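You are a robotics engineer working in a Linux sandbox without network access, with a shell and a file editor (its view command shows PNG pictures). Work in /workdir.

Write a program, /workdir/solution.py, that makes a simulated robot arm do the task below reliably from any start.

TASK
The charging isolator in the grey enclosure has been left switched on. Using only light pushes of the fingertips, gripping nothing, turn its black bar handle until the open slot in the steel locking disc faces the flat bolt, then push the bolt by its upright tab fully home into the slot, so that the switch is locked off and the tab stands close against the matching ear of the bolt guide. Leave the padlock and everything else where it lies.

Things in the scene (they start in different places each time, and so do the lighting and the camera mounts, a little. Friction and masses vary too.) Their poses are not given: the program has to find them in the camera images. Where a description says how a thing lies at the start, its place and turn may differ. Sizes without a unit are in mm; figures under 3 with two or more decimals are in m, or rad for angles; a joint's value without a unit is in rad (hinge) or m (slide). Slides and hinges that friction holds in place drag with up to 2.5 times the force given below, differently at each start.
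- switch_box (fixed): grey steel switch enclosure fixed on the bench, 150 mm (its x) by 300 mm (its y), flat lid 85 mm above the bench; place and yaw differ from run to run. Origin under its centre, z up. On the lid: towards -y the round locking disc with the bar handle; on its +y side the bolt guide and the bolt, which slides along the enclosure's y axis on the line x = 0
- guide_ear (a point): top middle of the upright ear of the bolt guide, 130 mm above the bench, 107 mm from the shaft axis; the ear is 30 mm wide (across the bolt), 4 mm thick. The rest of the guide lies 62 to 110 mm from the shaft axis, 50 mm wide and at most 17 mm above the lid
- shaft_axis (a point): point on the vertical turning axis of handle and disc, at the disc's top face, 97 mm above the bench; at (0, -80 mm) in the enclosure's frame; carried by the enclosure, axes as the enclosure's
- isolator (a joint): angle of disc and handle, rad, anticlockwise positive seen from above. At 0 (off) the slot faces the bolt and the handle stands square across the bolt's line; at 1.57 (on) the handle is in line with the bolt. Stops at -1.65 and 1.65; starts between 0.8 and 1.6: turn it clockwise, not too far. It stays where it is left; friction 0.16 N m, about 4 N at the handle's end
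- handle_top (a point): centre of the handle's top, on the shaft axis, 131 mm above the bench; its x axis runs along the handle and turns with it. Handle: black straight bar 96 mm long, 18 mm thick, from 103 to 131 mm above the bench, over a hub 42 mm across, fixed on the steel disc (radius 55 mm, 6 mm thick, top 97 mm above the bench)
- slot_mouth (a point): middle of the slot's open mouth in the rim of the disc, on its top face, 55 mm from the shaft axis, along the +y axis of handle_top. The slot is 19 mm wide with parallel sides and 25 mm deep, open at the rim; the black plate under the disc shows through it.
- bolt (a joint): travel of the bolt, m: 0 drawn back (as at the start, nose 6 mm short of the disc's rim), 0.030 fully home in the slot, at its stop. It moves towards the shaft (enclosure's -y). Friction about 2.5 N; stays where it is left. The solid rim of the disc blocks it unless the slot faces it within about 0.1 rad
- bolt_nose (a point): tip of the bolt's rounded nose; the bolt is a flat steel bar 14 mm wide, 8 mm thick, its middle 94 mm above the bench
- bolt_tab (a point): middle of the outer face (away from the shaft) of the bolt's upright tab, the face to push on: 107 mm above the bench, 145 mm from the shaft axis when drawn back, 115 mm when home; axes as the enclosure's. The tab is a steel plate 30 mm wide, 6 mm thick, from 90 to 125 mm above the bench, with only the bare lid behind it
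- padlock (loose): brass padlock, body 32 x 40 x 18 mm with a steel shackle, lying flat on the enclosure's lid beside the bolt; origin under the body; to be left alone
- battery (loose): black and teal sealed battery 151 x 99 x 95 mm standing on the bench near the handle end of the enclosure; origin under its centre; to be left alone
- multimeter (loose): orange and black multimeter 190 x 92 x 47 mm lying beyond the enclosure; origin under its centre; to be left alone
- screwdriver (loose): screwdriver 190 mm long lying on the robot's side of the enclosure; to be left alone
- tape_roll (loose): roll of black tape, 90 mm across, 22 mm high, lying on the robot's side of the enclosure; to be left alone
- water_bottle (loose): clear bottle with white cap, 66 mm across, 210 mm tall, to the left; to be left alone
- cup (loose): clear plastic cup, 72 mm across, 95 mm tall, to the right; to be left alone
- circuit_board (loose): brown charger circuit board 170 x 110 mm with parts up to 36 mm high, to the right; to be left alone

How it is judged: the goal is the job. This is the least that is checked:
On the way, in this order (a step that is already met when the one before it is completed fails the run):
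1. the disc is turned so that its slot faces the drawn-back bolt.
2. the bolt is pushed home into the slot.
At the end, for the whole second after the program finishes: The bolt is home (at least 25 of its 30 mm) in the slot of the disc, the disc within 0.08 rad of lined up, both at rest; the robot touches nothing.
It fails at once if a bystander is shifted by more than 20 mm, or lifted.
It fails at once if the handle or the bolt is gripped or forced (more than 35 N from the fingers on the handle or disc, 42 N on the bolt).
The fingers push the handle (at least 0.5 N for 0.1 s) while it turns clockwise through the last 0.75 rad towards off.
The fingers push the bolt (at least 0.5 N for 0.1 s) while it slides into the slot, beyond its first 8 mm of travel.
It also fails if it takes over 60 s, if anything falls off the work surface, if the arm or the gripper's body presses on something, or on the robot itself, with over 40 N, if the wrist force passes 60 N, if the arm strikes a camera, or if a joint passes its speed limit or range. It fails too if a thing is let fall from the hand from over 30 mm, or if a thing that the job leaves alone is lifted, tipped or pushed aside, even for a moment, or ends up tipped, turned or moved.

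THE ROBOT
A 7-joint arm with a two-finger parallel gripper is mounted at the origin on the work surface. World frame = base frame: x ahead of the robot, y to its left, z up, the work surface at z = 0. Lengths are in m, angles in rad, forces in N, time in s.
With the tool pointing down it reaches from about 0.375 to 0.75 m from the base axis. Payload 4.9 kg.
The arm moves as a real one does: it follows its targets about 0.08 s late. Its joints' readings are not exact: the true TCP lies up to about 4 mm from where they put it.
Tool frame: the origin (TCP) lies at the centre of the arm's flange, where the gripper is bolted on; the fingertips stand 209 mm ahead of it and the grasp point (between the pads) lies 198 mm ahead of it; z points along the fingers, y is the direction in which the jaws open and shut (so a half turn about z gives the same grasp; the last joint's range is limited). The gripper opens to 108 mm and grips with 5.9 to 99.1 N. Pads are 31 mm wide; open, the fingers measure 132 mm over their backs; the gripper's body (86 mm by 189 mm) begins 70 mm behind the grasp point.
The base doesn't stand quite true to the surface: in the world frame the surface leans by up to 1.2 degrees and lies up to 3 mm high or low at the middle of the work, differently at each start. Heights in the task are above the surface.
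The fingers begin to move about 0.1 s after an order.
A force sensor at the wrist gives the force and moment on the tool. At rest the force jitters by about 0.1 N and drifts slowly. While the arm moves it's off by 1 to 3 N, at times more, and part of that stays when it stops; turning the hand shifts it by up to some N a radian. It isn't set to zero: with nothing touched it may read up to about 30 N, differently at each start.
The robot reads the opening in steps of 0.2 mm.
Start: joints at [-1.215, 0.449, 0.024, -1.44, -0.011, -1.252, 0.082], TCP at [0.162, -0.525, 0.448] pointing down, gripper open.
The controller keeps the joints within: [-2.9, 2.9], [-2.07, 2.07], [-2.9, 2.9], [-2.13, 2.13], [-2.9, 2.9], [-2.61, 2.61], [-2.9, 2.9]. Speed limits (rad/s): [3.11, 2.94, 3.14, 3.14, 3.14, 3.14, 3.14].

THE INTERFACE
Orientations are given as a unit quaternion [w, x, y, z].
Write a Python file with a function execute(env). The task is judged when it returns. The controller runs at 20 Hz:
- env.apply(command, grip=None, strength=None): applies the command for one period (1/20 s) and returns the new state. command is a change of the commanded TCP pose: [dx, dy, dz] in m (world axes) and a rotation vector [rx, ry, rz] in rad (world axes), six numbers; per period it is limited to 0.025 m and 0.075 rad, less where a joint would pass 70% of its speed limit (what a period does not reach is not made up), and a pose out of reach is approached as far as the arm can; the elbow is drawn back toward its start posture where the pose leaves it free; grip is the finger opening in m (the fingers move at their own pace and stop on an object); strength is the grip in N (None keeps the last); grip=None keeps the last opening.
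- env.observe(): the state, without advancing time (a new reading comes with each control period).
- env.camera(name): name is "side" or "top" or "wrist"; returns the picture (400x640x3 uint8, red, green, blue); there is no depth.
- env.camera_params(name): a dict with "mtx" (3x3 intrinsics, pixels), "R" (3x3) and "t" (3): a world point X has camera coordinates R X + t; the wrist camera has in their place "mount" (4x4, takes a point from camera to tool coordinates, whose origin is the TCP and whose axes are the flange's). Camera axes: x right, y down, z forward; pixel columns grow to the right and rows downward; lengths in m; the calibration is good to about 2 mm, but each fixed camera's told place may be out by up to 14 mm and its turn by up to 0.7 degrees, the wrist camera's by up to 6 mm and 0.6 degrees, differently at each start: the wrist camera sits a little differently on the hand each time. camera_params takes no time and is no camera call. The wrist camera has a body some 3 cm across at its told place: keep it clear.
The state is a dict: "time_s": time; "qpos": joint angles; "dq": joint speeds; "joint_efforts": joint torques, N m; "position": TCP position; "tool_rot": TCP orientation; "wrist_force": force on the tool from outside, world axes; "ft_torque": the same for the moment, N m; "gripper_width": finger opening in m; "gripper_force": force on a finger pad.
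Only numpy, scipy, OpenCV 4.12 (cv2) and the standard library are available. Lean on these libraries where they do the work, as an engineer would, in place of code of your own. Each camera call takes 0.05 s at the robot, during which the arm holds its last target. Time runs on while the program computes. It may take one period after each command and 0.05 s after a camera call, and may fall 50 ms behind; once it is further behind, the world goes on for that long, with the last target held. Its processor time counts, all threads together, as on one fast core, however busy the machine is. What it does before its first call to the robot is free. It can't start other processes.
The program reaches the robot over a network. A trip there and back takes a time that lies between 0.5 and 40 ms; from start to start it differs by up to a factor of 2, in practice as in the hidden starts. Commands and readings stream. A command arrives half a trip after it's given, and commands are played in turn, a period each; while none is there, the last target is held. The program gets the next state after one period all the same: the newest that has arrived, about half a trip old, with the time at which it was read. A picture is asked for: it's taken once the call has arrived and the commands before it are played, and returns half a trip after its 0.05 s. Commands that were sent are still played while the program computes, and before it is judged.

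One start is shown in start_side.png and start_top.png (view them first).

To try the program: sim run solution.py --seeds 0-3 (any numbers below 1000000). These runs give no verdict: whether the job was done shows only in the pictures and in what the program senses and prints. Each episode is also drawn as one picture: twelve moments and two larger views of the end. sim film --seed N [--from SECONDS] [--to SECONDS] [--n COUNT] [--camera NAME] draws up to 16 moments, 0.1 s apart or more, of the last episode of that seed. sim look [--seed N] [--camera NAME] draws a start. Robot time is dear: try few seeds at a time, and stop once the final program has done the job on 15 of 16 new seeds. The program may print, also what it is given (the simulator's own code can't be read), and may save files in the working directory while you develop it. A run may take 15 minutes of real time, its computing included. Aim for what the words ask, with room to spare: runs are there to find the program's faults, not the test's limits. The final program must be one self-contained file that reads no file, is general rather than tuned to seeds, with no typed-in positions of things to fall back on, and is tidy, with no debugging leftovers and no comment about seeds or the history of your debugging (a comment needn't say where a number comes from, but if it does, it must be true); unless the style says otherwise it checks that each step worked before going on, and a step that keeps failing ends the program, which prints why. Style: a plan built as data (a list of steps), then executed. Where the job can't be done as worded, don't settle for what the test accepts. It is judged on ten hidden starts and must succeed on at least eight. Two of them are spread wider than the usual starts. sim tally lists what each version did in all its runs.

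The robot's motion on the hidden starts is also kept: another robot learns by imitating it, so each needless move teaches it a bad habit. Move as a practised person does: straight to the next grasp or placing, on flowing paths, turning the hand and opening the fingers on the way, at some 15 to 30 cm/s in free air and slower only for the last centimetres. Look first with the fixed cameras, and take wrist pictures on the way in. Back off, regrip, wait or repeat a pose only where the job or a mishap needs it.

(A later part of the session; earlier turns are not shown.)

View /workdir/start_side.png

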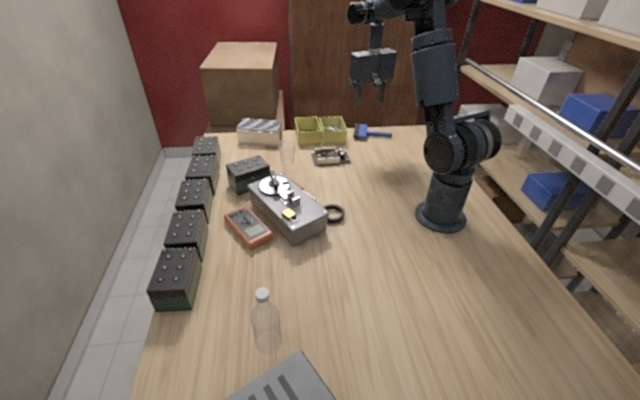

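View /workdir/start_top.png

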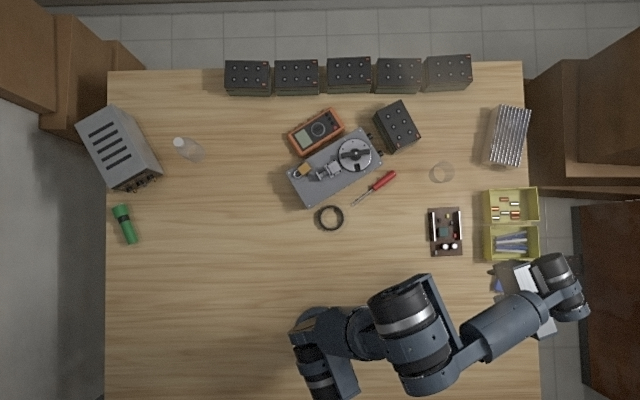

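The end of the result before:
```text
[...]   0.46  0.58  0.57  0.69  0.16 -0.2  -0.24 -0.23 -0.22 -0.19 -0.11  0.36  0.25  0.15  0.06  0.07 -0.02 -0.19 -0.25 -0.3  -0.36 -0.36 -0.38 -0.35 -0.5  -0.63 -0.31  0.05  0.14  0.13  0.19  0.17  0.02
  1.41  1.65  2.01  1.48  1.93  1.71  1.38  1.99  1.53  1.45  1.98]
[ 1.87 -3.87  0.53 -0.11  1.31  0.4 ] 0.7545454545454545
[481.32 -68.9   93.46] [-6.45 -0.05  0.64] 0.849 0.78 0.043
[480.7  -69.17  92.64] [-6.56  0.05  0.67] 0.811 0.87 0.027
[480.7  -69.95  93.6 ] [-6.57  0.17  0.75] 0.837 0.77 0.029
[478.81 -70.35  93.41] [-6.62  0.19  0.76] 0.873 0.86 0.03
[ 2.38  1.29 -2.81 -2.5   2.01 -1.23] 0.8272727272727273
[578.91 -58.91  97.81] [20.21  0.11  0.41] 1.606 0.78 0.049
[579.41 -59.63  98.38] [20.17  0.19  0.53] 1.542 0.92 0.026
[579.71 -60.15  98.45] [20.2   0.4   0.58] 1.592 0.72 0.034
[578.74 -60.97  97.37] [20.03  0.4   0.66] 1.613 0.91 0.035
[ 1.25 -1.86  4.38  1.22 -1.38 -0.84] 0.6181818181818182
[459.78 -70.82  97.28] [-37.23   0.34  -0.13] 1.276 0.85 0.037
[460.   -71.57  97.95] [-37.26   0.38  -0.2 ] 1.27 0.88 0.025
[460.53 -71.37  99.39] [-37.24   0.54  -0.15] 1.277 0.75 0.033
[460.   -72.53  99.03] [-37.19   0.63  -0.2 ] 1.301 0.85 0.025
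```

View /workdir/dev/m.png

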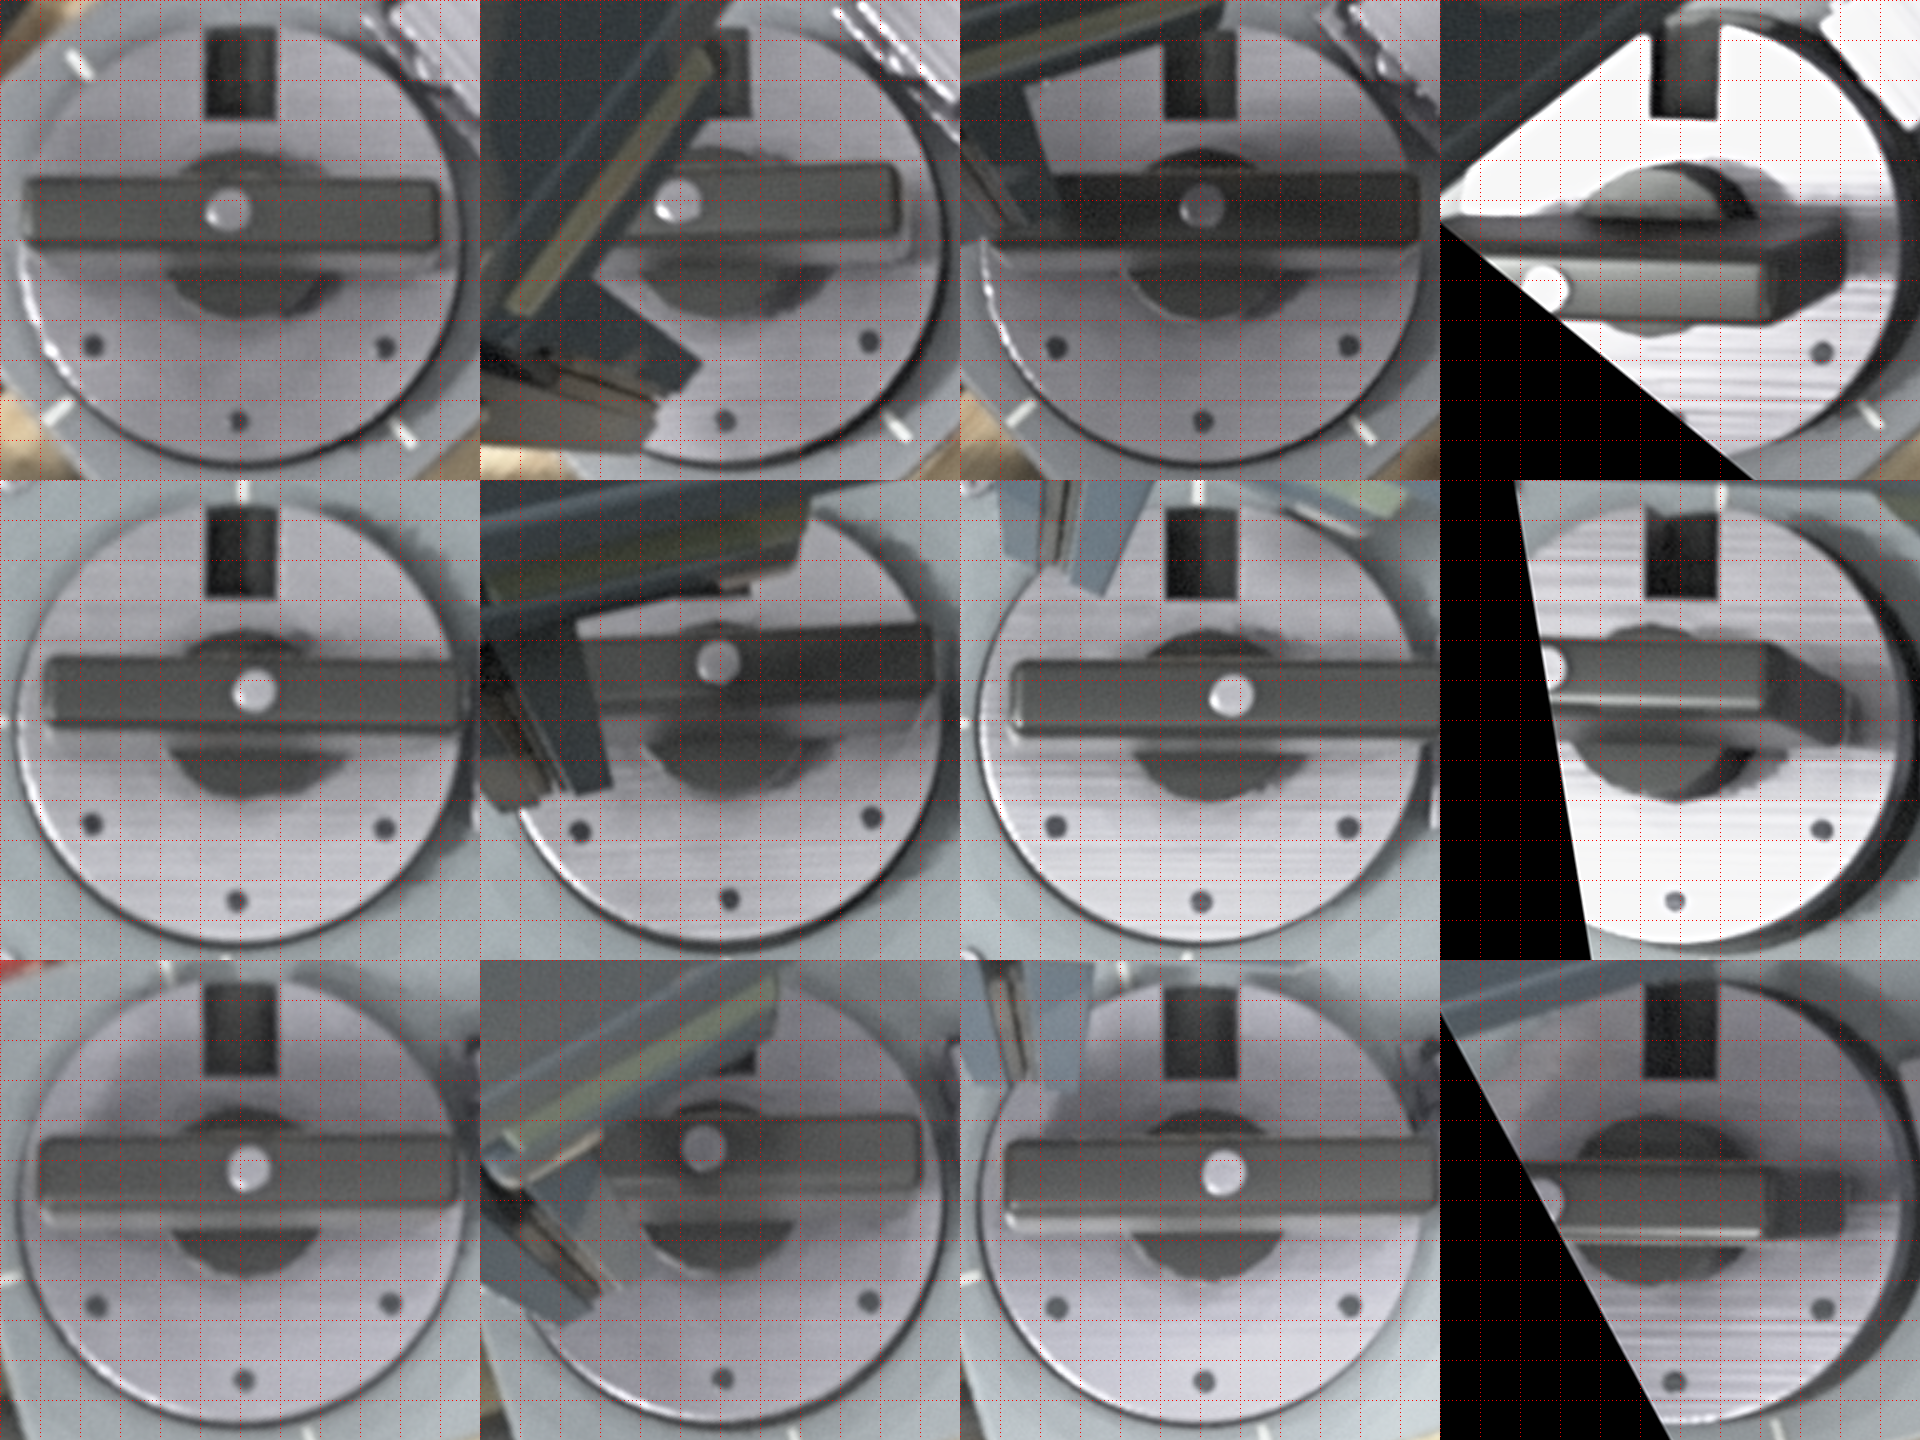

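```bash
cd /workdir; cat > solution.py <<'E'
"""Lock off the isolator: turn its handle to off, then push the bolt into the slot.

The top camera finds the enclosure. The wrist camera, calibrated on the open
fingers, measures the enclosure's pose and the disc's angle on the way in and
during the turn. Both pushes are made with the outside of the shut fingers.

The "box frame" has the enclosure's axes and its origin on the bench under the
shaft. A "hand pose" is (x, y, z, yaw) of the middle of the fingertips, with the
tool pointing down. Shapes for the cameras are in mm, all else in m, rad, N, s.
"""
from collections import namedtuple

import cv2
import numpy as np
from scipy.optimize import least_squares
from scipy.spatial.transform import Rotation

MM = 1e-3
PERIOD = 0.05

# The hand: shut, the fingertips form a block.
TIP_AHEAD = 0.209
TIP_HALF_WIDTH = 0.0145
TIP_HALF_THICKNESS = 0.012

# The switch, in the box frame.
SHAFT_OFFSET = 0.080
LID_Z = 0.085
DISC_Z = 0.097
HANDLE_HALF_THICKNESS = 0.009
TAB_DRAWN = 0.145
TAB_HOME = 0.115

# Where the fingertips go, in the box frame.
LOOK_POSE = (-0.005, -0.075, 0.205, 0.2)
CROSSING_Z = 0.160
HANDLE_PUSH_Z = 0.114
HANDLE_PUSH_RADIUS = 0.039
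BOLT_PUSH_Z = 0.110
STAND_OFF = 0.008

# Speeds and forces.
FREE_SPEED = 0.28
NEAR_SPEED = 0.09
TURN_SPEED = 0.05
SLIDE_SPEED = 0.035
SEAT_SPEED = 0.008
ACCELERATION = 0.6
YAW_LEVER = 0.03
GUARD_FORCE = 20.0
SEAT_FORCE = 12.0

ANGLE_TOLERANCE = 0.04
HOME_TOLERANCE = 0.004
TRIES = 3


class StepFailed(Exception):
    """A step did not achieve its aim; the message says why."""


def require(condition, why):
    if not condition:
        raise StepFailed(why)


# ------------------------------------------------------------------ geometry

def frame(xyz=(0, 0, 0), rotvec=(0, 0, 0)):
    matrix = np.eye(4)
    matrix[:3, :3] = cv2.Rodrigues(np.array(rotvec, float))[0]
    matrix[:3, 3] = xyz
    return matrix


def spin(angle):
    return frame(rotvec=(0, 0, angle))


def carry(matrix, points):
    return np.asarray(points) @ matrix[:3, :3].T + matrix[:3, 3]


def yaw_of(matrix):
    return np.arctan2(matrix[1, 0], matrix[0, 0])


def to_world(box, poses):
    """Hand poses in the box frame as rows of hand poses in the world."""
    poses = np.atleast_2d(poses)
    return np.column_stack([carry(box, poses[:, :3]), poses[:, 3] + yaw_of(box)])


def project(mtx, points):
    return points[:, :2] / points[:, 2:] * np.diag(mtx)[:2] + mtx[:2, 2]


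def hidden_by(block, eye, points):
    """Which points an axis-aligned block (two corners) hides from the eye."""
    rays = points - eye
    rays[np.abs(rays) < 1e-9] = 1e-9
    hits = (np.array(block)[:, None] * MM - eye) / rays
    return hits.min(0).max(1) < np.minimum(hits.max(0).min(1), 1)


# --------------------------------------------------------------- edge models
# An edge model has one row per sample: a point, a second point just along the
# edge, and the cue that is stronger on the left of that direction.

BRIGHT, BLUE = 0, 1


def outline(corners, spacing, cue=BRIGHT):
    corners = np.array(corners, float)
    rows = []
    for start, end in zip(corners, corners[1:]):
        length = np.linalg.norm(end - start)
        count = round(length / spacing)
        points = start + np.outer((np.arange(count) + 0.5) / count, end - start)
        ahead = points + 0.2 * (end - start) / length
        rows.append(np.column_stack([points * MM, ahead * MM, np.full(count, cue)]))
    return np.vstack(rows)


def circle(x, y, z, radius, count):
    def ring(angles):
        return MM * np.column_stack([x + radius * np.cos(angles),
                                     y + radius * np.sin(angles), np.full(count, z)])

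    angles = np.linspace(0, 2 * np.pi, count, endpoint=False)
    return np.column_stack([ring(angles), ring(angles + 0.01), np.full(count, BRIGHT)])


def flipped(edges):
    return edges[:, [3, 4, 5, 0, 1, 2, 6]]


def moved(matrix, edges):
    return np.column_stack([carry(matrix, edges[:, :3]), carry(matrix, edges[:, 3:6]),
                            edges[:, 6]])


def finger_edges(side):
    """Outline of one open finger in the tool frame; side is the sign of its y."""
    back = [(15, 66 * side, 165), (14, 66 * side, 209)]
    tip = [(14, 66 * side, 209), (14, 58 * side, 209)]
    pad = [(11, 54.4 * side, 208), (-11, 54.4 * side, 208)]
    edges = np.vstack([outline(back, 3), outline(tip, 1.2), outline(pad, 2),
                       flipped(outline(back, 3, BLUE)), flipped(outline(tip, 1.2, BLUE))])
    return flipped(edges) if side > 0 else edges


FINGERS = np.vstack([finger_edges(1), finger_edges(-1)])
LID = outline([(75, -70, 85), (75, 230, 85), (-75, 230, 85), (-75, -70, 85),
               (75, -70, 85)], 6, BLUE)
RIM = circle(0, 0, 97, 55, 72)
SLOT = outline([(9.5, 52, 97), (9.5, 30, 97), (-9.5, 30, 97), (-9.5, 52, 97)], 1.5)
SCREWS = flipped(np.vstack([circle(x, y, 97, 2.7, 10)
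                            for x, y in ((-36.4, -26.5), (0, -45), (36.4, -26.5))]))
HANDLE_SIDE = np.vstack([outline([(-44, 8.7, 130), (-24, 8.7, 130)], 2.5),
                         outline([(24, 8.7, 130), (44, 8.7, 130)], 2.5)])
HANDLE_BLOCK = ((-50, -11, 103), (50, 11, 132))
HAND_BLOCKS = (((-18, -16, 120), (18, 16, 212)),
               ((-22, -50, 70), (22, 50, 135)),
               ((-45, -100, 0), (45, 100, 76)))


def disc_marks(eye):
    """Edges that show the disc's angle to an eye given in the handle's frame.

    The handle's glossy sides mirror the disc, so only the top edges of the sides
    that face away from the eye are used.
    """
    marks = [SLOT, SCREWS]
    if eye[1] < HANDLE_HALF_THICKNESS:
        marks.append(HANDLE_SIDE)
    if eye[1] > -HANDLE_HALF_THICKNESS:
        marks.append(moved(spin(np.pi), HANDLE_SIDE))
    return np.vstack(marks)


# -------------------------------------------------------------------- vision

class Picture:
    """A picture to which edge models, in camera coordinates, are matched."""

    def __init__(self, image, mtx):
        red, green, blue = cv2.split(cv2.GaussianBlur(image.astype(np.float32), (0, 0), 0.8))
        self.cues = cv2.merge([(red + green) / 300, (blue - red) / 80])
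        self.size = np.array(image.shape[1::-1])
        self.mtx = mtx

    def place(self, edges):
        """Pixels and left-hand normals of the edge samples."""
        pixels = project(self.mtx, edges[:, :3])
        along = project(self.mtx, edges[:, 3:6]) - pixels
        along /= np.linalg.norm(along, axis=1, keepdims=True)
        return pixels, along[:, ::-1] * (1, -1)

    def contrast(self, edges, shifts, gap):
        """The step in the cue across each sample (rows) at each shift (columns)."""
        pixels, normals = self.place(edges)
        left, right = (
            cv2.remap(self.cues, ((pixels + side * normals)[:, None] + shifts).astype(np.float32),
                      None, cv2.INTER_LINEAR, borderMode=cv2.BORDER_REPLICATE)
            for side in (gap, -gap))
        return (left - right)[np.arange(len(edges)), :, edges[:, 6].astype(int)]

    def match(self, edges, gap, shifts=np.zeros((1, 2))):
        """How well the edges match the picture, at each shift."""
        return np.clip(self.contrast(edges, shifts, gap), -0.3, 0.3).sum(0)

    def best_shift(self, edges, reach, step):
        """The best match within reach pixels, and the sideways move that gives it."""
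        grid = np.arange(-reach, reach + 1, step)
        shifts = np.stack(np.meshgrid(grid, grid), -1).reshape(-1, 2)
        scores = self.match(edges, step, shifts)
        move = shifts[scores.argmax()] / self.mtx[0, 0] * edges[:, 2].mean()
        return scores.max(), np.append(move, 0)

    def snap(self, edges, reach):
        """The image edge across each sample: pixel, normal, and whether there is one."""
        pixels, normals = self.place(edges)
        offsets = np.arange(-reach, reach + 0.1, 0.5)
        steps = self.contrast(edges, offsets[:, None] * normals[:, None], 0.8)
        peak = 1 + (steps * (1 - 0.5 * (offsets / reach) ** 2))[:, 1:-1].argmax(1)
        before, at, after = (steps[np.arange(len(edges)), peak + k] for k in (-1, 0, 1))
        vertex = 0.5 * (before - after) / np.minimum(before - 2 * at + after, -1e-6)
        offset = offsets[peak] + 0.5 * np.clip(vertex, -1, 1)
        return pixels + offset[:, None] * normals, normals, at > 0.05

    def fit(self, model, guess, spread, reaches, visible=None):
        """Fit model(x) to the image edges.

        Returns x, which samples are in view, and which of them lie on an edge.
        """
        x = guess
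        for reach in reaches:
            edges = model(x)
            targets, normals, found = self.snap(edges, reach)
            in_view = ((targets > 4) & (targets < self.size - 5)).all(1)
            if visible:
                in_view &= visible(x, edges[:, :3])
            used = in_view & found
            scale = reach / 5

            def misses(x):
                return ((project(self.mtx, model(x)[:, :3]) - targets) * normals).sum(1)

            def residuals(x):
                miss = misses(x)[used] / scale
                cauchy = scale * np.sign(miss) * np.sqrt(np.log1p(miss ** 2))
                return np.concatenate([cauchy, (x - guess) / spread])

            x = least_squares(residuals, x, x_scale=spread, method="lm",
                              max_nfev=60, xtol=1e-3, ftol=1e-3).x
        return x, in_view, used & (np.abs(misses(x)) < 1.2)


def find_box(image, camera):
    """The rough box frame from the top camera: a grey lid with a dark handle on wood."""
    cell, corner, half = 0.005, np.array([0.1, -0.55]), 40
    rotation, shift = np.array(camera["R"]), np.array(camera["t"])
    lid_plane = np.column_stack([rotation[:, :2] * cell, rotation @ (*corner, LID_Z) + shift])
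    plan = 1.0 + cv2.warpPerspective(cv2.GaussianBlur(image, (0, 0), 0.7),
                                     np.array(camera["mtx"]) @ lid_plane, (170, 220),
                                     flags=cv2.INTER_LINEAR | cv2.WARP_INVERSE_MAP)
    plan /= np.median(plan.reshape(-1, 3), axis=0)
    bluer = np.clip(np.log(plan[..., 2] / plan[..., 0]) / 0.15 - 1, 0, 1)
    light = np.clip((plan[..., 2] - 0.55) / 0.25, 0, 1)
    grey = (bluer * light).astype(np.float32)

    rows, columns = np.mgrid[-half:half + 1, -half:half + 1] * cell
    matches = []
    for yaw in np.radians(np.arange(-180, 180, 4)):
        x = np.cos(yaw) * columns + np.sin(yaw) * rows
        y = np.cos(yaw) * rows - np.sin(yaw) * columns
        outside = np.maximum(np.abs(x) - 0.075, np.abs(y) - 0.150)
        template = np.select([np.hypot(x, y + SHAFT_OFFSET) < 0.025, outside < 0,
                              outside < 0.025], [-1.5, 1, -1]) / (outside < 0).sum()
        _, score, _, place = cv2.minMaxLoc(
            cv2.matchTemplate(grey, template.astype(np.float32), cv2.TM_CCORR))
        matches.append((score, yaw, place))
    score, yaw, place = max(matches)
    require(score > 0.4, "the top camera shows no grey enclosure")
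    centre = corner + (np.array(place) + half) * cell
    return frame((*centre, 0), (0, 0, yaw)) @ frame((0, -SHAFT_OFFSET, 0))


def calibrate_mount(picture, told_mount):
    """The wrist camera's mount, corrected by where it sees the open fingers."""
    fingers = moved(np.linalg.inv(told_mount), FINGERS)
    _, move = picture.best_shift(fingers, 18, 1.5)
    x, _, on_edge = picture.fit(lambda x: moved(frame(x[:3], x[3:]), fingers),
                                np.append(move, np.zeros(3)),
                                np.repeat([0.004, 0.005], 3), (5, 3, 2))
    require(on_edge.mean() > 0.35, "the wrist camera does not show the open fingers")
    return told_mount @ np.linalg.inv(frame(x[:3], x[3:]))


def measure_switch(picture, mount, box, angles, rough):
    """The box frame (in camera coordinates, like the guess) and the disc's angle.

    angles are the candidates to search; rough says the guess may be some cm out.
    """
    def clear_of_hand(points):
        points = carry(mount, points)
        return ~np.any([hidden_by(block, mount[:3, 3], points) for block in HAND_BLOCKS], 0)

    def showing(edges):
        return edges[clear_of_hand(edges[:, :3])]

    if rough:
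        outlines = np.vstack([LID, RIM])[::2]
        turned = [box @ spin(yaw) for yaw in (-0.06, 0, 0.06)]
        scores, moves = zip(*(picture.best_shift(showing(moved(pose, outlines)), 42, 3.0)
                              for pose in turned))
        best = np.argmax(scores)
        box = frame(moves[best]) @ turned[best]

    def marks_at(angle):
        return disc_marks(np.linalg.inv(box @ spin(angle))[:3, 3])

    def angle_match(angle):
        edges = showing(moved(box @ spin(angle), marks_at(angle)))
        return picture.match(edges, 2.5)[0] if len(edges) else 0

    angle = max(angles, key=angle_match)
    marks = marks_at(angle)
    disc = np.vstack([RIM, marks])
    up, down = frame((0, 0, DISC_Z)), frame((0, 0, -DISC_Z))

    def pose(x):
        return box @ up @ frame(x[:3], x[3:6]) @ down

    def model(x):
        return moved(pose(x), np.vstack([LID, moved(spin(x[6]), disc)]))

    def visible(x, points):
        to_handle = np.linalg.inv(pose(x) @ spin(x[6]))
        local = carry(to_handle, points)
        on_handle = local[:, 2] > HANDLE_BLOCK[0][2] * MM
        return clear_of_hand(points) & (
            on_handle | ~hidden_by(HANDLE_BLOCK, to_handle[:3, 3], local))

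    x, in_view, on_edge = picture.fit(
        model, np.append(np.zeros(6), angle),
        np.array([0.01, 0.01, 0.01, 0.004, 0.004, 0.05, 0.2]), (8, 5, 3, 2), visible)
    require(on_edge.sum() > max(50, 0.45 * in_view.sum()),
            "the wrist picture does not match the enclosure")
    require(on_edge[-len(marks):].sum() >= 15, "the wrist picture does not show the disc's angle")
    return pose(x), x[6]


# -------------------------------------------------------------------- motion

def rounded(corners):
    """A dense path from the first hand pose to the last that cuts the corners between."""
    corners = np.array(corners, float)
    sides = np.linalg.norm(np.diff(corners[:, :3], axis=0), axis=1) + 1e-9
    t = np.linspace(0, 1, 25)[:, None]
    knots = [corners[0]]
    for i in range(1, len(corners) - 2):
        share = np.clip(sides[i - 1] / (sides[i - 1] + sides[i + 1]), 0.2, 0.8)
        knots.append(corners[i] + share * (corners[i + 1] - corners[i]))
    knots.append(corners[-1])
    return np.vstack([(1 - t) ** 2 * start + 2 * t * (1 - t) * corner + t ** 2 * end
                      for start, corner, end in zip(knots, corners[1:-1], knots[1:])])


def timed(path, limit, start_speed, end_speed):
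    """Hand poses along a path, one per period, within the speed and acceleration limits."""
    limit = np.broadcast_to(limit, len(path))
    points = path * (1, 1, 1, YAW_LEVER)
    keep = np.append(True, np.linalg.norm(np.diff(points, axis=0), axis=1) > 1e-7)
    path, points, speed = path[keep], points[keep], limit[keep].copy()
    if len(path) < 3:
        return path[-1:]
    chords = np.diff(points, axis=0)
    lengths = np.linalg.norm(chords, axis=1)
    bends = np.linalg.norm(np.diff(chords / lengths[:, None], axis=0), axis=1)
    radii = (lengths[1:] + lengths[:-1]) / 2 / (bends + 1e-9)
    speed[1:-1] = np.minimum(speed[1:-1], np.sqrt(ACCELERATION * np.maximum(radii, MM)))
    speed[0], speed[-1] = start_speed, end_speed
    gains = 2 * ACCELERATION * lengths
    for i, gain in enumerate(gains):
        speed[i + 1] = min(speed[i + 1], np.sqrt(speed[i] ** 2 + gain))
    for i, gain in reversed(list(enumerate(gains))):
        speed[i] = min(speed[i], np.sqrt(speed[i + 1] ** 2 + gain))
    times = np.append(0, np.cumsum(2 * lengths / (speed[1:] + speed[:-1])))
    ticks = np.linspace(0, times[-1], max(1, round(times[-1] / PERIOD)) + 1)[1:]
    return np.column_stack([np.interp(ticks, times, column) for column in path.T])


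def tool_frame(state):
    rotation = Rotation.from_quat(state["tool_rot"], scalar_first=True)
    return frame(state["position"], rotation.as_rotvec())


class Arm:
    """Moves the downward-pointing hand along paths and watches the wrist force."""

    def __init__(self, env):
        self.env = env
        self.state = env.observe()
        tool = tool_frame(self.state)
        self.target = np.append(carry(tool, (0, 0, TIP_AHEAD)), yaw_of(tool))
        self.speed = 0.0
        self.zero_force()

    def zero_force(self):
        self.force_zero = np.array(self.state["wrist_force"])

    @property
    def force(self):
        return self.state["wrist_force"] - self.force_zero

    @property
    def tip(self):
        return carry(tool_frame(self.state), (0, 0, TIP_AHEAD))

    def command(self, pose):
        change = pose - self.target
        self.state = self.env.apply([*change[:3], 0, 0, change[3]], grip=0.0, strength=20.0)
        self.target = pose
        self.speed = np.linalg.norm(change * (1, 1, 1, YAW_LEVER)) / PERIOD

    def hold(self, periods):
        for _ in range(periods):
            self.command(self.target)

    def follow(self, path, limit, end_speed=0.0, until=lambda: False):
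        """Follow a path; returns whether until() ended it early."""
        allowed = max(GUARD_FORCE, np.linalg.norm(self.force) + 5)
        for pose in timed(path, limit, self.speed, end_speed):
            self.command(pose)
            if until():
                self.speed = 0.0
                return True
            if np.linalg.norm(self.force) > allowed:
                self.command(np.append(self.tip, self.target[3]))
                self.speed = 0.0
                raise StepFailed("the fingers met too much resistance")
        return False

    def photograph(self):
        """A wrist picture and the tool's frame when it was taken."""
        image = self.env.camera("wrist")
        self.state = self.env.observe()
        return image, tool_frame(self.state)


def handle_push_poses(angles, sense):
    """Hand poses, in the box frame, that touch the handle's near arm at these angles.

    sense is 1 to push clockwise and -1 to push back. The hand turns half as far as
    the handle, which keeps one edge of one finger on the same spot of the bar.
    """
    angles = np.atleast_1d(angles)
    yaws = angles / 2 - 0.35 * sense
    spot = np.exp(1j * angles) * (-HANDLE_PUSH_RADIUS - 1j * sense * HANDLE_HALF_THICKNESS)
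    tips = spot + np.exp(1j * yaws) * (TIP_HALF_WIDTH - 1j * sense * TIP_HALF_THICKNESS)
    return np.column_stack([tips.real, tips.imag, np.full(len(angles), HANDLE_PUSH_Z), yaws])


def tab_push_pose(distance, z=BOLT_PUSH_Z):
    """The hand pose, in the box frame, with a finger's back this far from the shaft."""
    return np.array([0, distance + TIP_HALF_THICKNESS, z, 0])


def at_height(pose, z):
    return np.array([pose[0], pose[1], z, pose[3]])


# ------------------------------------------------------------------- the job

class Job:
    """What is known about the scene, and the actions and checks that make up the plan."""

    def __init__(self, env):
        self.env = env
        self.arm = Arm(env)
        self.wrist = env.camera_params("wrist")
        self.mount = None
        self.box = None
        self.angle = None
        self.way_out = None
        self.seated = False
        self.tab = None

    def look(self, angles, rough=False):
        """Update the box frame and the disc's angle from a wrist picture."""
        image, tool = self.arm.photograph()
        camera = tool @ self.mount
        box, self.angle = measure_switch(Picture(image, np.array(self.wrist["mtx"])), self.mount,
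                                         np.linalg.inv(camera) @ self.box, angles, rough)
        self.box = camera @ box

    def look_near(self, angle):
        self.look(angle + np.arange(-0.3, 0.31, 0.03))

    def departure(self):
        """The first corners of a path from here: off whatever was pushed, and up."""
        here = self.arm.target
        if self.way_out is None:
            return [here]
        clear = here + self.way_out + (0, 0, 0.004, 0)
        self.way_out = None
        return [here, clear, at_height(clear, self.box[2, 3] + CROSSING_Z)]

    def survey(self):
        self.box = find_box(self.env.camera("top"), self.env.camera_params("top"))
        picture = Picture(self.env.camera("wrist"), np.array(self.wrist["mtx"]))
        self.mount = calibrate_mount(picture, np.array(self.wrist["mount"]))

    def check_reach(self):
        distance = np.hypot(*self.box[:2, 3])
        require(0.3 < distance < 0.8, f"the handle is out of reach, {distance:.2f} m away")

    def come_in(self):
        goal = to_world(self.box, LOOK_POSE)[0]
        here = self.arm.target
        self.arm.follow(rounded([here, at_height(0.2 * here + 0.8 * goal, here[2]), goal]),
                        FREE_SPEED, end_speed=NEAR_SPEED)
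        self.look(np.arange(0.5, 1.8, 0.04), rough=True)

    def check_switched_on(self):
        require(0.5 < self.angle < 1.75, f"the handle is not on but at {self.angle:.2f} rad")

    def beside_handle(self, sense):
        angle = self.angle + sense * STAND_OFF / HANDLE_PUSH_RADIUS
        return angle, to_world(self.box, handle_push_poses(angle, sense))[0]

    def turn_handle(self):
        arm, sense = self.arm, np.sign(self.angle)
        _, entry = self.beside_handle(sense)
        above = entry + (0, 0, CROSSING_Z - HANDLE_PUSH_Z, 0)
        arm.follow(rounded(self.departure() + [above + (0, 0, 0.015, 0), above - (0, 0, 0.012, 0)]),
                   FREE_SPEED, end_speed=TURN_SPEED)
        self.look_near(self.angle)
        arm.zero_force()

        box = self.box

        def arc(start, end):
            return to_world(box, handle_push_poses(np.linspace(start, end, 40), sense))

        def push(path, limit, end_speed=0.0):
            self.way_out = np.append(spin(yaw_of(box))[:3, :3] @ (0, -0.005 * sense, 0), 0)
            arm.follow(path, limit, end_speed)

        start, entry = self.beside_handle(sense)
        near = start - sense * 0.12
        hand = sense * min(0.22, abs(near) - 0.02)
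        drop = rounded([arm.target, at_height(entry, entry[2] + 0.016), entry, arc(start, near)[-1]])
        push(np.vstack([drop, arc(near, hand)]),
             np.repeat([NEAR_SPEED, TURN_SPEED], [len(drop), 40]), end_speed=TURN_SPEED / 2)

        self.look_near(hand)
        track = np.linspace(hand - 0.3, hand + 0.3, 241)
        gaps = to_world(box, handle_push_poses(track, sense))[:, :2] - arm.tip[:2]
        goal = track[np.linalg.norm(gaps, axis=1).argmin()] - self.angle
        for _ in range(TRIES):
            if sense * (hand - goal) > 0:
                push(arc(hand, goal), TURN_SPEED / 2)
                hand = goal
            arm.hold(3)
            self.look_near(0.0)
            if sense * self.angle < ANGLE_TOLERANCE:
                break
            goal = hand - self.angle

    def check_lined_up(self):
        require(abs(self.angle) < ANGLE_TOLERANCE,
                f"the slot is {self.angle:.2f} rad from facing the bolt")

    def push_bolt(self):
        arm = self.arm
        behind = TAB_DRAWN + STAND_OFF
        corners = to_world(self.box, [tab_push_pose(behind, CROSSING_Z), tab_push_pose(behind),
                                      tab_push_pose(behind - 0.005)])
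        arm.follow(rounded(self.departure() + list(corners)), FREE_SPEED, end_speed=SLIDE_SPEED)
        arm.zero_force()

        outward = self.box[:3, 1]
        self.way_out = np.append(0.006 * outward, 0)
        distances = np.linspace(behind - 0.005, TAB_HOME - 0.006, 80)
        self.seated = arm.follow(
            to_world(self.box, [tab_push_pose(d) for d in distances]),
            np.interp(distances, (TAB_HOME + 0.002, TAB_HOME + 0.007), (SEAT_SPEED, SLIDE_SPEED)),
            until=lambda: arm.force @ outward > SEAT_FORCE)
        self.tab = carry(np.linalg.inv(self.box), arm.tip)[1] - TIP_HALF_THICKNESS

    def check_home(self):
        require(self.seated, "the bolt did not come up against its stop")
        require(self.tab < TAB_HOME + HOME_TOLERANCE,
                f"the bolt stopped {(self.tab - TAB_HOME) / MM:.0f} mm short of home")

    def withdraw(self):
        self.arm.follow(rounded(self.departure()), FREE_SPEED)
        self.arm.hold(2)

    def check_clear(self):
        require(np.linalg.norm(self.arm.force) < 6, "the fingers still press on something")


Step = namedtuple("Step", "name action check")

PLAN = [
    Step("find the enclosure", Job.survey, Job.check_reach),
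    Step("come in over the switch", Job.come_in, Job.check_switched_on),
    Step("turn the handle to off", Job.turn_handle, Job.check_lined_up),
    Step("push the bolt home", Job.push_bolt, Job.check_home),
    Step("withdraw", Job.withdraw, Job.check_clear),
]


def execute(env):
    job = Job(env)
    for step in PLAN:
        for attempt in range(1, TRIES + 1):
            try:
                step.action(job)
                step.check(job)
                break
            except StepFailed as why:
                print(f"{step.name}, try {attempt}: {why}")
        else:
            print(f"Stopped: could not {step.name}.")
            return
    print(f"Locked off: slot {job.angle:+.3f} rad from the bolt's line before the push, "
          f"tab stopped {job.tab / MM:.1f} mm from the shaft.")
E
cat > dev/tail.py <<'E'

import pickle,time
_execute=execute
_look=Job.look
LOG={'steps':[],'pics':[],'looks':[]}
def _l(self,angles,rough=False):
    try: _look(self,angles,rough)
    finally:
        LOG['looks'].append((self.arm.state['time_s'],self.box.copy(),self.angle,self.mount,self.arm.target))
    print('look t=%.2f'%self.arm.state['time_s'],np.round(carry(self.box,(0,0,.097))*1e3,1),np.round(np.degrees(Rotation.from_matrix(self.box[:3,:3]).as_euler('ZYX')),2),'angle %.3f'%self.angle)
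Job.look=_l
class Spy:
    def __init__(s,e): s.e=e
    def __getattr__(s,n): return getattr(s.e,n)
    def apply(s,c,**k):
        st=s.e.apply(c,**k); LOG['steps'].append((np.array(c),st)); return st
    def camera(s,n):
        a=s.e.observe(); im=s.e.camera(n); LOG['pics'].append((n,im,a,s.e.observe())); return im
def execute(env):
    try: _execute(Spy(env))
    finally:
        LOG['end']=env.camera('wrist'); LOG['P']={n:env.camera_params(n) for n in('top','wrist')}
        pickle.dump(LOG,open('/workdir/dev/r_%d.pkl'%int(time.time()*1e3),'wb'))
E
cat solution.py dev/tail.py > dev/dbg.py; sim run dev/dbg.py --seeds 4-5
```

```text
seed 4: ran (10.55 s)
  peaks (forces smoothed over 0.04 s; joint_speed as a share of its limit): {'wrist_N': 13.41, 'joint_speed': 0.19}
  printed:
    look t=2.27 [462.  -64.2  96.1] [-36.62   0.14  -0.18] angle 1.286
    look t=2.86 [459.6 -71.7  94.7] [-37.2    0.16  -0.28] angle 1.291
    look t=4.49 [460.2 -70.3 100.7] [-38.7    0.34  -0.25] angle 0.344
    look t=5.17 [460.3 -71.8  99.9] [-37.32   0.49  -0.15] angle 0.013
    Locked off: slot +0.013 rad from the bolt's line before the push, tab stopped 114.2 mm from the shaft.
seed 5: ran (10.32 s)
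  peaks (forces smoothed over 0.04 s; joint_speed as a share of its limit): {'wrist_N': 13.53, 'joint_speed': 0.17}
  printed:
    look t=2.32 [483.3 -64.1  92.1] [-5.51  0.1   0.18] angle 0.845
    look t=2.89 [480.4 -69.3  91.2] [-6.48  0.24  0.31] angle 0.849
    look t=4.12 [480.2 -68.7  95.5] [-7.75  0.4   0.44] angle 0.314
    look t=4.79 [480.2 -68.7  95.5] [-7.75  0.4   0.44] angle -0.000
    Locked off: slot -0.000 rad from the bolt's line before the push, tab stopped 112.6 mm from the shaft.
seed 4 drawn, picture: /workdir/pics/film_7_4.png
seed 5 drawn, picture: /workdir/pics/film_7_5.png
2 run
```

```bash
cd /workdir/dev; cat > an.py <<'E'
import pickle,glob,sys,numpy as np,cv2
sys.path.insert(0,'..'); from solution import *
np.set_printoptions(precision=1,suppress=True,linewidth=200)
L=pickle.load(open(sorted(glob.glob('r_*'))[int(sys.argv[1])],'rb'))
box=L['looks'][-1][1]; inv=np.linalg.inv(box); f0=L['steps'][0][1]['wrist_force']
for n,im,a,b in L['pics']: print(n,round(a['time_s'],3),round(b['time_s'],3))
for c,s in L['steps']:
    print('%.3f'%s['time_s'],'v%4.0f'%(np.linalg.norm(c[:3])*2e4),carry(inv@tool_frame(s),(0,0,.209))*1e3,(s['wrist_force']-f0)@box[:3,:3])
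E
python3 an.py 0
```

View /workdir/pics/film_7_4.png

```text
top 0.0 0.067
wrist 0.067 0.142
wrist 2.242 2.317
wrist 2.817 2.892
wrist 4.042 4.117
wrist 4.717 4.792
0.192 v  97 [-254.3 -494.2  242. ] [0. 0. 0.]
0.242 v  97 [-254.1 -493.6  241.9] [-0.6 -2.4  0.5]
0.292 v  97 [-252.9 -490.8  241.5] [-0.9 -1.1  0. ]
0.342 v  97 [-250.5 -486.3  241.4] [-1.2 -0.2 -0.4]
0.392 v  97 [-247.5 -481.5  241.6] [-0.8  0.2  1.5]
0.442 v  97 [-244.3 -477.   242.1] [-0.9  0.3  1. ]
0.492 v 159 [-241.4 -472.8  242.4] [-1.   1.1 -0.5]
0.542 v 234 [-238.7 -468.2  242.4] [-0.7 -1.4 -0. ]
0.592 v 234 [-235.2 -461.7  241.9] [-1.6 -2.2 -0.4]
0.642 v 268 [-230.2 -452.5  241.3] [-0.8 -0.9 -0.9]
0.692 v 276 [-224.  -441.8  241.2] [ 0.8 -2.2  0.1]
0.742 v 278 [-217.  -430.2  241.2] [-1.4 -0.8 -0.4]
0.792 v 278 [-209.7 -418.2  241.3] [ 0.4  1.3 -0.6]
0.842 v 278 [-202.5 -406.1  241.4] [ 0.8  0.8 -1.9]
0.892 v 278 [-195.3 -394.   241.3] [ 1.2  1.4 -0.8]
0.942 v 278 [-188.1 -381.9  241.2] [-0.9  0.9  0.3]
0.992 v 278 [-181.1 -369.9  240.9] [-4.1  1.5  2.3]
1.042 v 278 [-174.  -357.9  240.5] [-2.2  1.   1.3]
1.092 v 278 [-167.  -345.9  240.2] [-3.3 -0.9  2.1]
1.142 v 278 [-160.  -333.9  239.7] [-2.1  0.4  3.2]
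1.192 v 278 [-152.9 -321.9  239.3] [-2.9  0.8  1.6]
1.242 v 278 [-145.9 -309.9  238.8] [-3.3  0.2  0.4]
1.292 v 278 [-138.9 -298.   238.3] [-0.2  0.8  0.5]
1.342 v 278 [-131.8 -286.   237.7] [-1.7  0.6 -1. ]
1.392 v 278 [-124.8 -274.   237. ] [ 0.8 -2.9  0.4]
1.442 v 278 [-117.8 -262.   236.3] [ 0.7 -1.6 -0.3]
1.492 v 278 [-110.7 -250.   235.5] [-0.6 -1.1  0.6]
1.542 v 278 [-103.7 -238.1  234.7] [ 1.  -0.7 -1.2]
1.592 v 278 [ -96.7 -226.1  233.8] [-0.3  1.3 -0.3]
1.642 v 278 [ -89.6 -214.1  232.8] [ 0.2  1.4 -1.2]
1.692 v 278 [ -82.6 -202.2  231.9] [-0.6 -0.5 -0.3]
1.742 v 278 [ -75.5 -190.3  231.1] [-1.4 -0.9  1.6]
1.792 v 278 [ -68.4 -178.3  230. ] [-1.6 -4.5 -0.2]
1.842 v 278 [ -61.6 -166.4  228.5] [ 0.5 -0.4 -0.8]
1.892 v 278 [ -55.  -154.3  226.6] [-1.2 -1.2 -0. ]
1.942 v 273 [ -48.2 -142.4  224.7] [-0.4 -0.2 -0.2]
1.992 v 253 [ -41.2 -130.6  222.8] [-0.2 -0.7  2.3]
2.042 v 224 [ -34.4 -119.   220.6] [ 1.5 -0.5  2.4]
2.092 v 192 [ -28.  -108.1  218.3] [2.  0.2 2. ]
2.142 v 161 [-22.4 -98.4 215.9] [-1.7  0.4  0.3]
2.192 v 131 [-17.6 -90.1 213.6] [0.  0.2 0. ]
2.242 v 113 [-13.7 -83.4 211.4] [-1.1  0.5 -0. ]
2.367 v 126 [ -7.6 -73.2 207.2] [-0.4  0.4 -0.5]
2.417 v 153 [ -6.6 -72.6 206.3] [-1.5 -2.8  0.9]
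2.467 v 182 [ -4.4 -71.2 203.8] [-1.4 -2.7  1.7]
2.517 v 210 [ -2.  -67.6 198.8] [-0.5 -2.3  1. ]
2.567 v 206 [  0.4 -62.3 191.6] [ 1.4 -2.5  1.2]
2.617 v 177 [  3.  -56.3 183.1] [-0.1  0.4  1. ]
2.667 v 149 [  5.2 -50.6 174.1] [0.9 0.5 1.4]
2.717 v 120 [  6.8 -46.3 165.6] [ 0.1  1.  -0. ]
2.767 v  91 [  7.7 -43.5 158.1] [ 0.7 -0.9 -0.7]
2.817 v  64 [  8.2 -42.2 152. ] [ 0.7 -0.7  0.4]
2.942 v  79 [  8.  -42.6 144.2] [-0.2 -1.  -1. ]
2.992 v  90 [  8.5 -43.  143.7] [-0.3 -1.1  1.4]
3.042 v  90 [  9.4 -43.8 141.9] [ 0.5 -0.6  0.7]
3.092 v  90 [  9.  -45.1 138.4] [-0.6 -0.7  0.7]
3.142 v  90 [  8.  -46.6 133.7] [-0.9 -2.5  0.5]
3.192 v  90 [  7.  -47.7 128.7] [ 0.  -2.   1.4]
3.242 v  82 [  6.5 -48.4 123.8] [-0.2 -0.9  1.2]
3.292 v  54 [  6.2 -48.7 119. ] [-1.  -1.   2.1]
3.342 v  39 [  5.9 -48.7 114.9] [-0.9 -0.9 -0.1]
3.392 v  56 [  5.5 -48.4 111.8] [ 0.1 -0.9 -0.4]
3.442 v  54 [  4.4 -47.9 109.9] [-0.7 -1.1 -0.3]
3.492 v  47 [  2.1 -47.6 108.9] [-1.7 -1.6 -0.7]
3.542 v  47 [ -0.7 -47.5 108.5] [-0.2 -1.4 -0.7]
3.592 v  47 [ -2.2 -47.3 108.8] [ 3.6 -3.8 -4.9]
3.642 v  47 [ -3.5 -47.1 109.2] [ 5.8 -5.4 -7.9]
3.692 v  47 [ -5.7 -46.5 109.2] [ 6.  -4.4 -7.7]
3.742 v  47 [ -8.  -45.6 109.2] [ 6.5 -5.8 -7.1]
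3.792 v  47 [-10.2 -44.6 109.2] [ 5.9 -6.5 -6.7]
3.842 v  47 [-12.3 -43.5 109.2] [ 5.2 -6.4 -7. ]
3.892 v  47 [-14.3 -42.3 109.2] [ 5.5 -5.  -7. ]
3.942 v  47 [-16.3 -41.  109.3] [ 4.2 -6.3 -4.9]
3.992 v  47 [-18.1 -39.6 109.3] [ 5.  -6.  -4.9]
4.042 v  37 [-19.9 -38.  109.3] [ 6.  -7.4 -3.5]
4.167 v  23 [-22.9 -35.  109.4] [ 4.1 -5.5 -5. ]
4.217 v  22 [-23.2 -34.4 109.4] [ 3.8 -6.8 -4.2]
4.267 v  22 [-23.8 -33.7 109.3] [ 3.2 -5.9 -2.8]
4.317 v  22 [-24.4 -33.1 109.3] [ 3.2 -6.8 -2. ]
4.367 v  22 [-25.  -32.5 109.3] [ 4.9 -6.4 -2.5]
4.417 v  22 [-25.6 -31.7 109.4] [ 4.4 -6.  -2.8]
4.467 v  22 [-26.3 -30.7 109.4] [ 3.1 -5.4 -2.7]
4.517 v  22 [-26.9 -29.8 109.4] [ 2.9 -6.4 -2.4]
4.567 v  12 [-27.4 -28.8 109.4] [ 3.4 -6.3 -2.4]
4.617 v   0 [-27.9 -27.9 109.4] [ 3.7 -5.9 -3.2]
4.667 v   0 [-28.2 -27.3 109.5] [ 3.8 -5.9 -4.3]
4.717 v   0 [-28.3 -27.1 109.5] [ 3.7 -6.1 -4.5]
4.842 v  15 [-28.5 -27.  109.6] [ 3.6 -5.4 -2.8]
4.892 v  44 [-28.5 -27.  109.6] [ 3.2 -4.9 -3. ]
4.942 v  74 [-28.8 -27.1 109.8] [ 1.1 -2.2 -1.9]
4.992 v 103 [-29.9 -27.6 111. ] [-1.5  0.1 -1.6]
5.042 v 126 [-30.5 -28.8 114. ] [-0.1  1.  -2. ]
5.092 v 120 [-30.4 -30.  119. ] [-0.8  0.6 -1.3]
5.142 v 120 [-29.9 -30.4 125.5] [ 0.8 -0.5  0.7]
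5.192 v 132 [-29.1 -29.4 132.1] [ 1.  -1.1  0.3]
5.242 v 155 [-28.4 -26.8 138.1] [-0.9 -1.6  0.7]
5.292 v 184 [-27.7 -22.5 143.3] [-0.9 -1.6 -0.2]
5.342 v 215 [-26.8 -16.  147.8] [-0.5  0.3 -1.4]
5.392 v 244 [-25.5  -7.4 151.7] [ 0.1 -0.4 -1.8]
5.442 v 270 [-23.9   3.2 154.8] [-0.9 -1.2 -1.9]
5.492 v 278 [-22.1  15.3 157.3] [-1.1 -0.9 -0.2]
5.542 v 278 [-20.1  28.6 159.2] [ 0.2 -0.3 -1.1]
5.592 v 278 [-18.   42.6 160.7] [ 1.9  0.9 -1. ]
5.642 v 278 [-15.9  56.8 161.5] [-1.7 -0.4 -0.4]
5.692 v 278 [-13.9  70.8 161.6] [-0.5 -1.6  0.3]
5.742 v 277 [-11.9  84.7 161.2] [-0.4  1.7 -0.2]
5.792 v 265 [ -9.9  98.4 160.2] [ 0.4 -0.8  2.2]
5.842 v 237 [ -7.8 112.  158.7] [-0.8 -0.4  3.3]
5.892 v 207 [ -6.2 124.9 156.3] [-1.4 -0.5  1.7]
5.942 v 177 [ -4.8 136.5 153.2] [-2.4  0.1 -0.1]
5.992 v 149 [ -3.4 146.3 149.2] [-0.6 -0.4  1.8]
6.042 v 131 [ -2.3 153.7 144.5] [ 1.3 -0.5  0.1]
6.092 v 123 [ -1.5 158.9 139.3] [-0.2  0.5  0.2]
6.142 v 124 [ -0.6 162.6 133.9] [-0.3  0.8 -0.3]
6.192 v 110 [  0.2 164.9 128.2] [-0.1 -1.2 -0.1]
6.242 v  80 [  0.3 165.6 122.1] [-1.   0.5 -0.7]
6.292 v  53 [ -0.  164.8 116.5] [-2.   0.  -1.3]
6.342 v  44 [ -0.4 162.9 112.3] [-0.1 -1.3 -1.3]
6.392 v  36 [ -0.6 161.  109.9] [-0.8 -0.3 -1.2]
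6.442 v  35 [ -0.5 159.1 109.3] [-0.2 -0.1 -0.6]
6.492 v  35 [ -0.2 157.3 109.5] [ 0.  -1.  -0.6]
6.542 v  35 [  0.1 155.6 109.8] [ 0.1 -0.5 -0.8]
6.592 v  35 [  0.3 154.3 110.1] [-1.8  4.9 -2. ]
6.642 v  35 [  0.3 153.5 110.1] [-0.2  5.3 -3.2]
6.692 v  35 [  0.3 152.1 110.1] [-0.3  5.6 -3.2]
6.742 v  35 [  0.3 150.4 110.1] [-0.4  4.1 -3.3]
6.792 v  35 [  0.4 148.6 110.1] [-0.1  4.4 -4.3]
6.842 v  35 [  0.4 146.8 110.1] [ 0.9  4.7 -5. ]
6.892 v  35 [  0.5 145.  110.1] [ 0.8  5.4 -5. ]
6.942 v  35 [  0.5 143.3 110.1] [ 0.8  5.5 -5.3]
6.992 v  35 [  0.5 141.5 110.1] [ 1.2  5.6 -5.1]
7.042 v  35 [  0.6 139.8 110.1] [ 1.7  5.3 -5. ]
7.092 v  35 [  0.6 138.  110.1] [ 0.9  4.7 -5. ]
7.142 v  28 [  0.7 136.3 110.1] [ 1.2  4.8 -5.7]
7.192 v  22 [  0.7 134.5 110.1] [ 1.2  5.1 -4.7]
7.242 v  16 [  0.7 133.  110.1] [ 1.7  4.7 -5. ]
7.292 v  12 [  0.8 131.9 110.2] [ 1.8  4.4 -5. ]
7.342 v  10 [  0.8 131.  110.2] [ 1.2  4.7 -4.7]
7.392 v   8 [  0.8 130.4 110.2] [ 2.1  4.2 -5.3]
7.442 v   8 [  0.8 129.8 110.3] [ 1.5  4.6 -4.3]
7.492 v   8 [  0.8 129.2 110.3] [ 1.9  5.  -4.6]
7.542 v   8 [  0.8 128.6 110.4] [ 1.1  4.6 -4.4]
7.592 v   8 [  0.8 128.2 110.4] [ 1.6  4.6 -4.6]
7.642 v   8 [  0.8 127.7 110.5] [ 1.6  4.8 -4.7]
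7.692 v   8 [  0.7 127.3 110.5] [ 1.3  4.7 -4.6]
7.742 v   8 [  0.7 126.9 110.5] [ 1.4  4.9 -4.7]
7.792 v   8 [  0.7 126.5 110.6] [ 1.5  4.8 -4. ]
7.842 v   8 [  0.7 126.1 110.6] [ 1.5  4.5 -4.6]
7.892 v   8 [  0.7 125.7 110.7] [ 1.9  4.8 -4.6]
7.942 v   8 [  0.7 125.3 110.7] [ 1.9  4.9 -4.5]
7.992 v   8 [  0.7 124.9 110.8] [ 1.9  4.9 -4.5]
8.042 v   8 [  0.7 124.6 110.8] [ 1.7  7.7 -4.1]
8.092 v   8 [  0.7 124.6 110.8] [ 1.8  8.1 -3.3]
8.142 v   8 [  0.7 124.6 110.8] [ 1.5  9.2 -3.4]
8.192 v   8 [  0.7 124.6 110.8] [ 1.3 10.4 -3.1]
8.242 v   8 [  0.7 124.6 110.8] [ 0.9 11.8 -2.9]
8.292 v  14 [  0.7 124.5 110.8] [ 0.9 13.2 -2.7]
8.342 v  42 [  0.8 124.5 110.9] [ 0.2 11.9 -4.6]
8.392 v  69 [  0.6 124.6 111.1] [ 2.2  8.6 -8.9]
8.442 v  97 [  0.1 124.6 112.2] [ 1.4  4.5 -5.2]
8.492 v 125 [ -0.7 124.7 114.8] [-0.1  1.2 -2.7]
8.542 v 153 [ -1.2 124.7 119.4] [-0.2  0.3 -1.2]
8.592 v 153 [ -1.1 125.2 125.9] [ 0.   1.4 -1. ]
8.642 v 125 [ -0.7 125.9 133.6] [-0.1  0.8 -0.4]
8.692 v  96 [ -0.2 126.5 141.5] [ 1.1 -1.3 -1.2]
8.742 v  63 [  0.2 126.9 148.5] [ 1.8 -0.5  0.9]
8.792 v  32 [  0.5 127.  153.7] [ 1.1 -0.3  1.3]
8.842 v  32 [  0.5 127.1 157. ] [-0.1 -0.2  0.9]
8.892 v   0 [  0.3 127.2 158.7] [-0.2 -0.5  0.6]
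8.942 v   0 [ -0.  127.3 159.4] [-0.4 -0.5  0.4]
```

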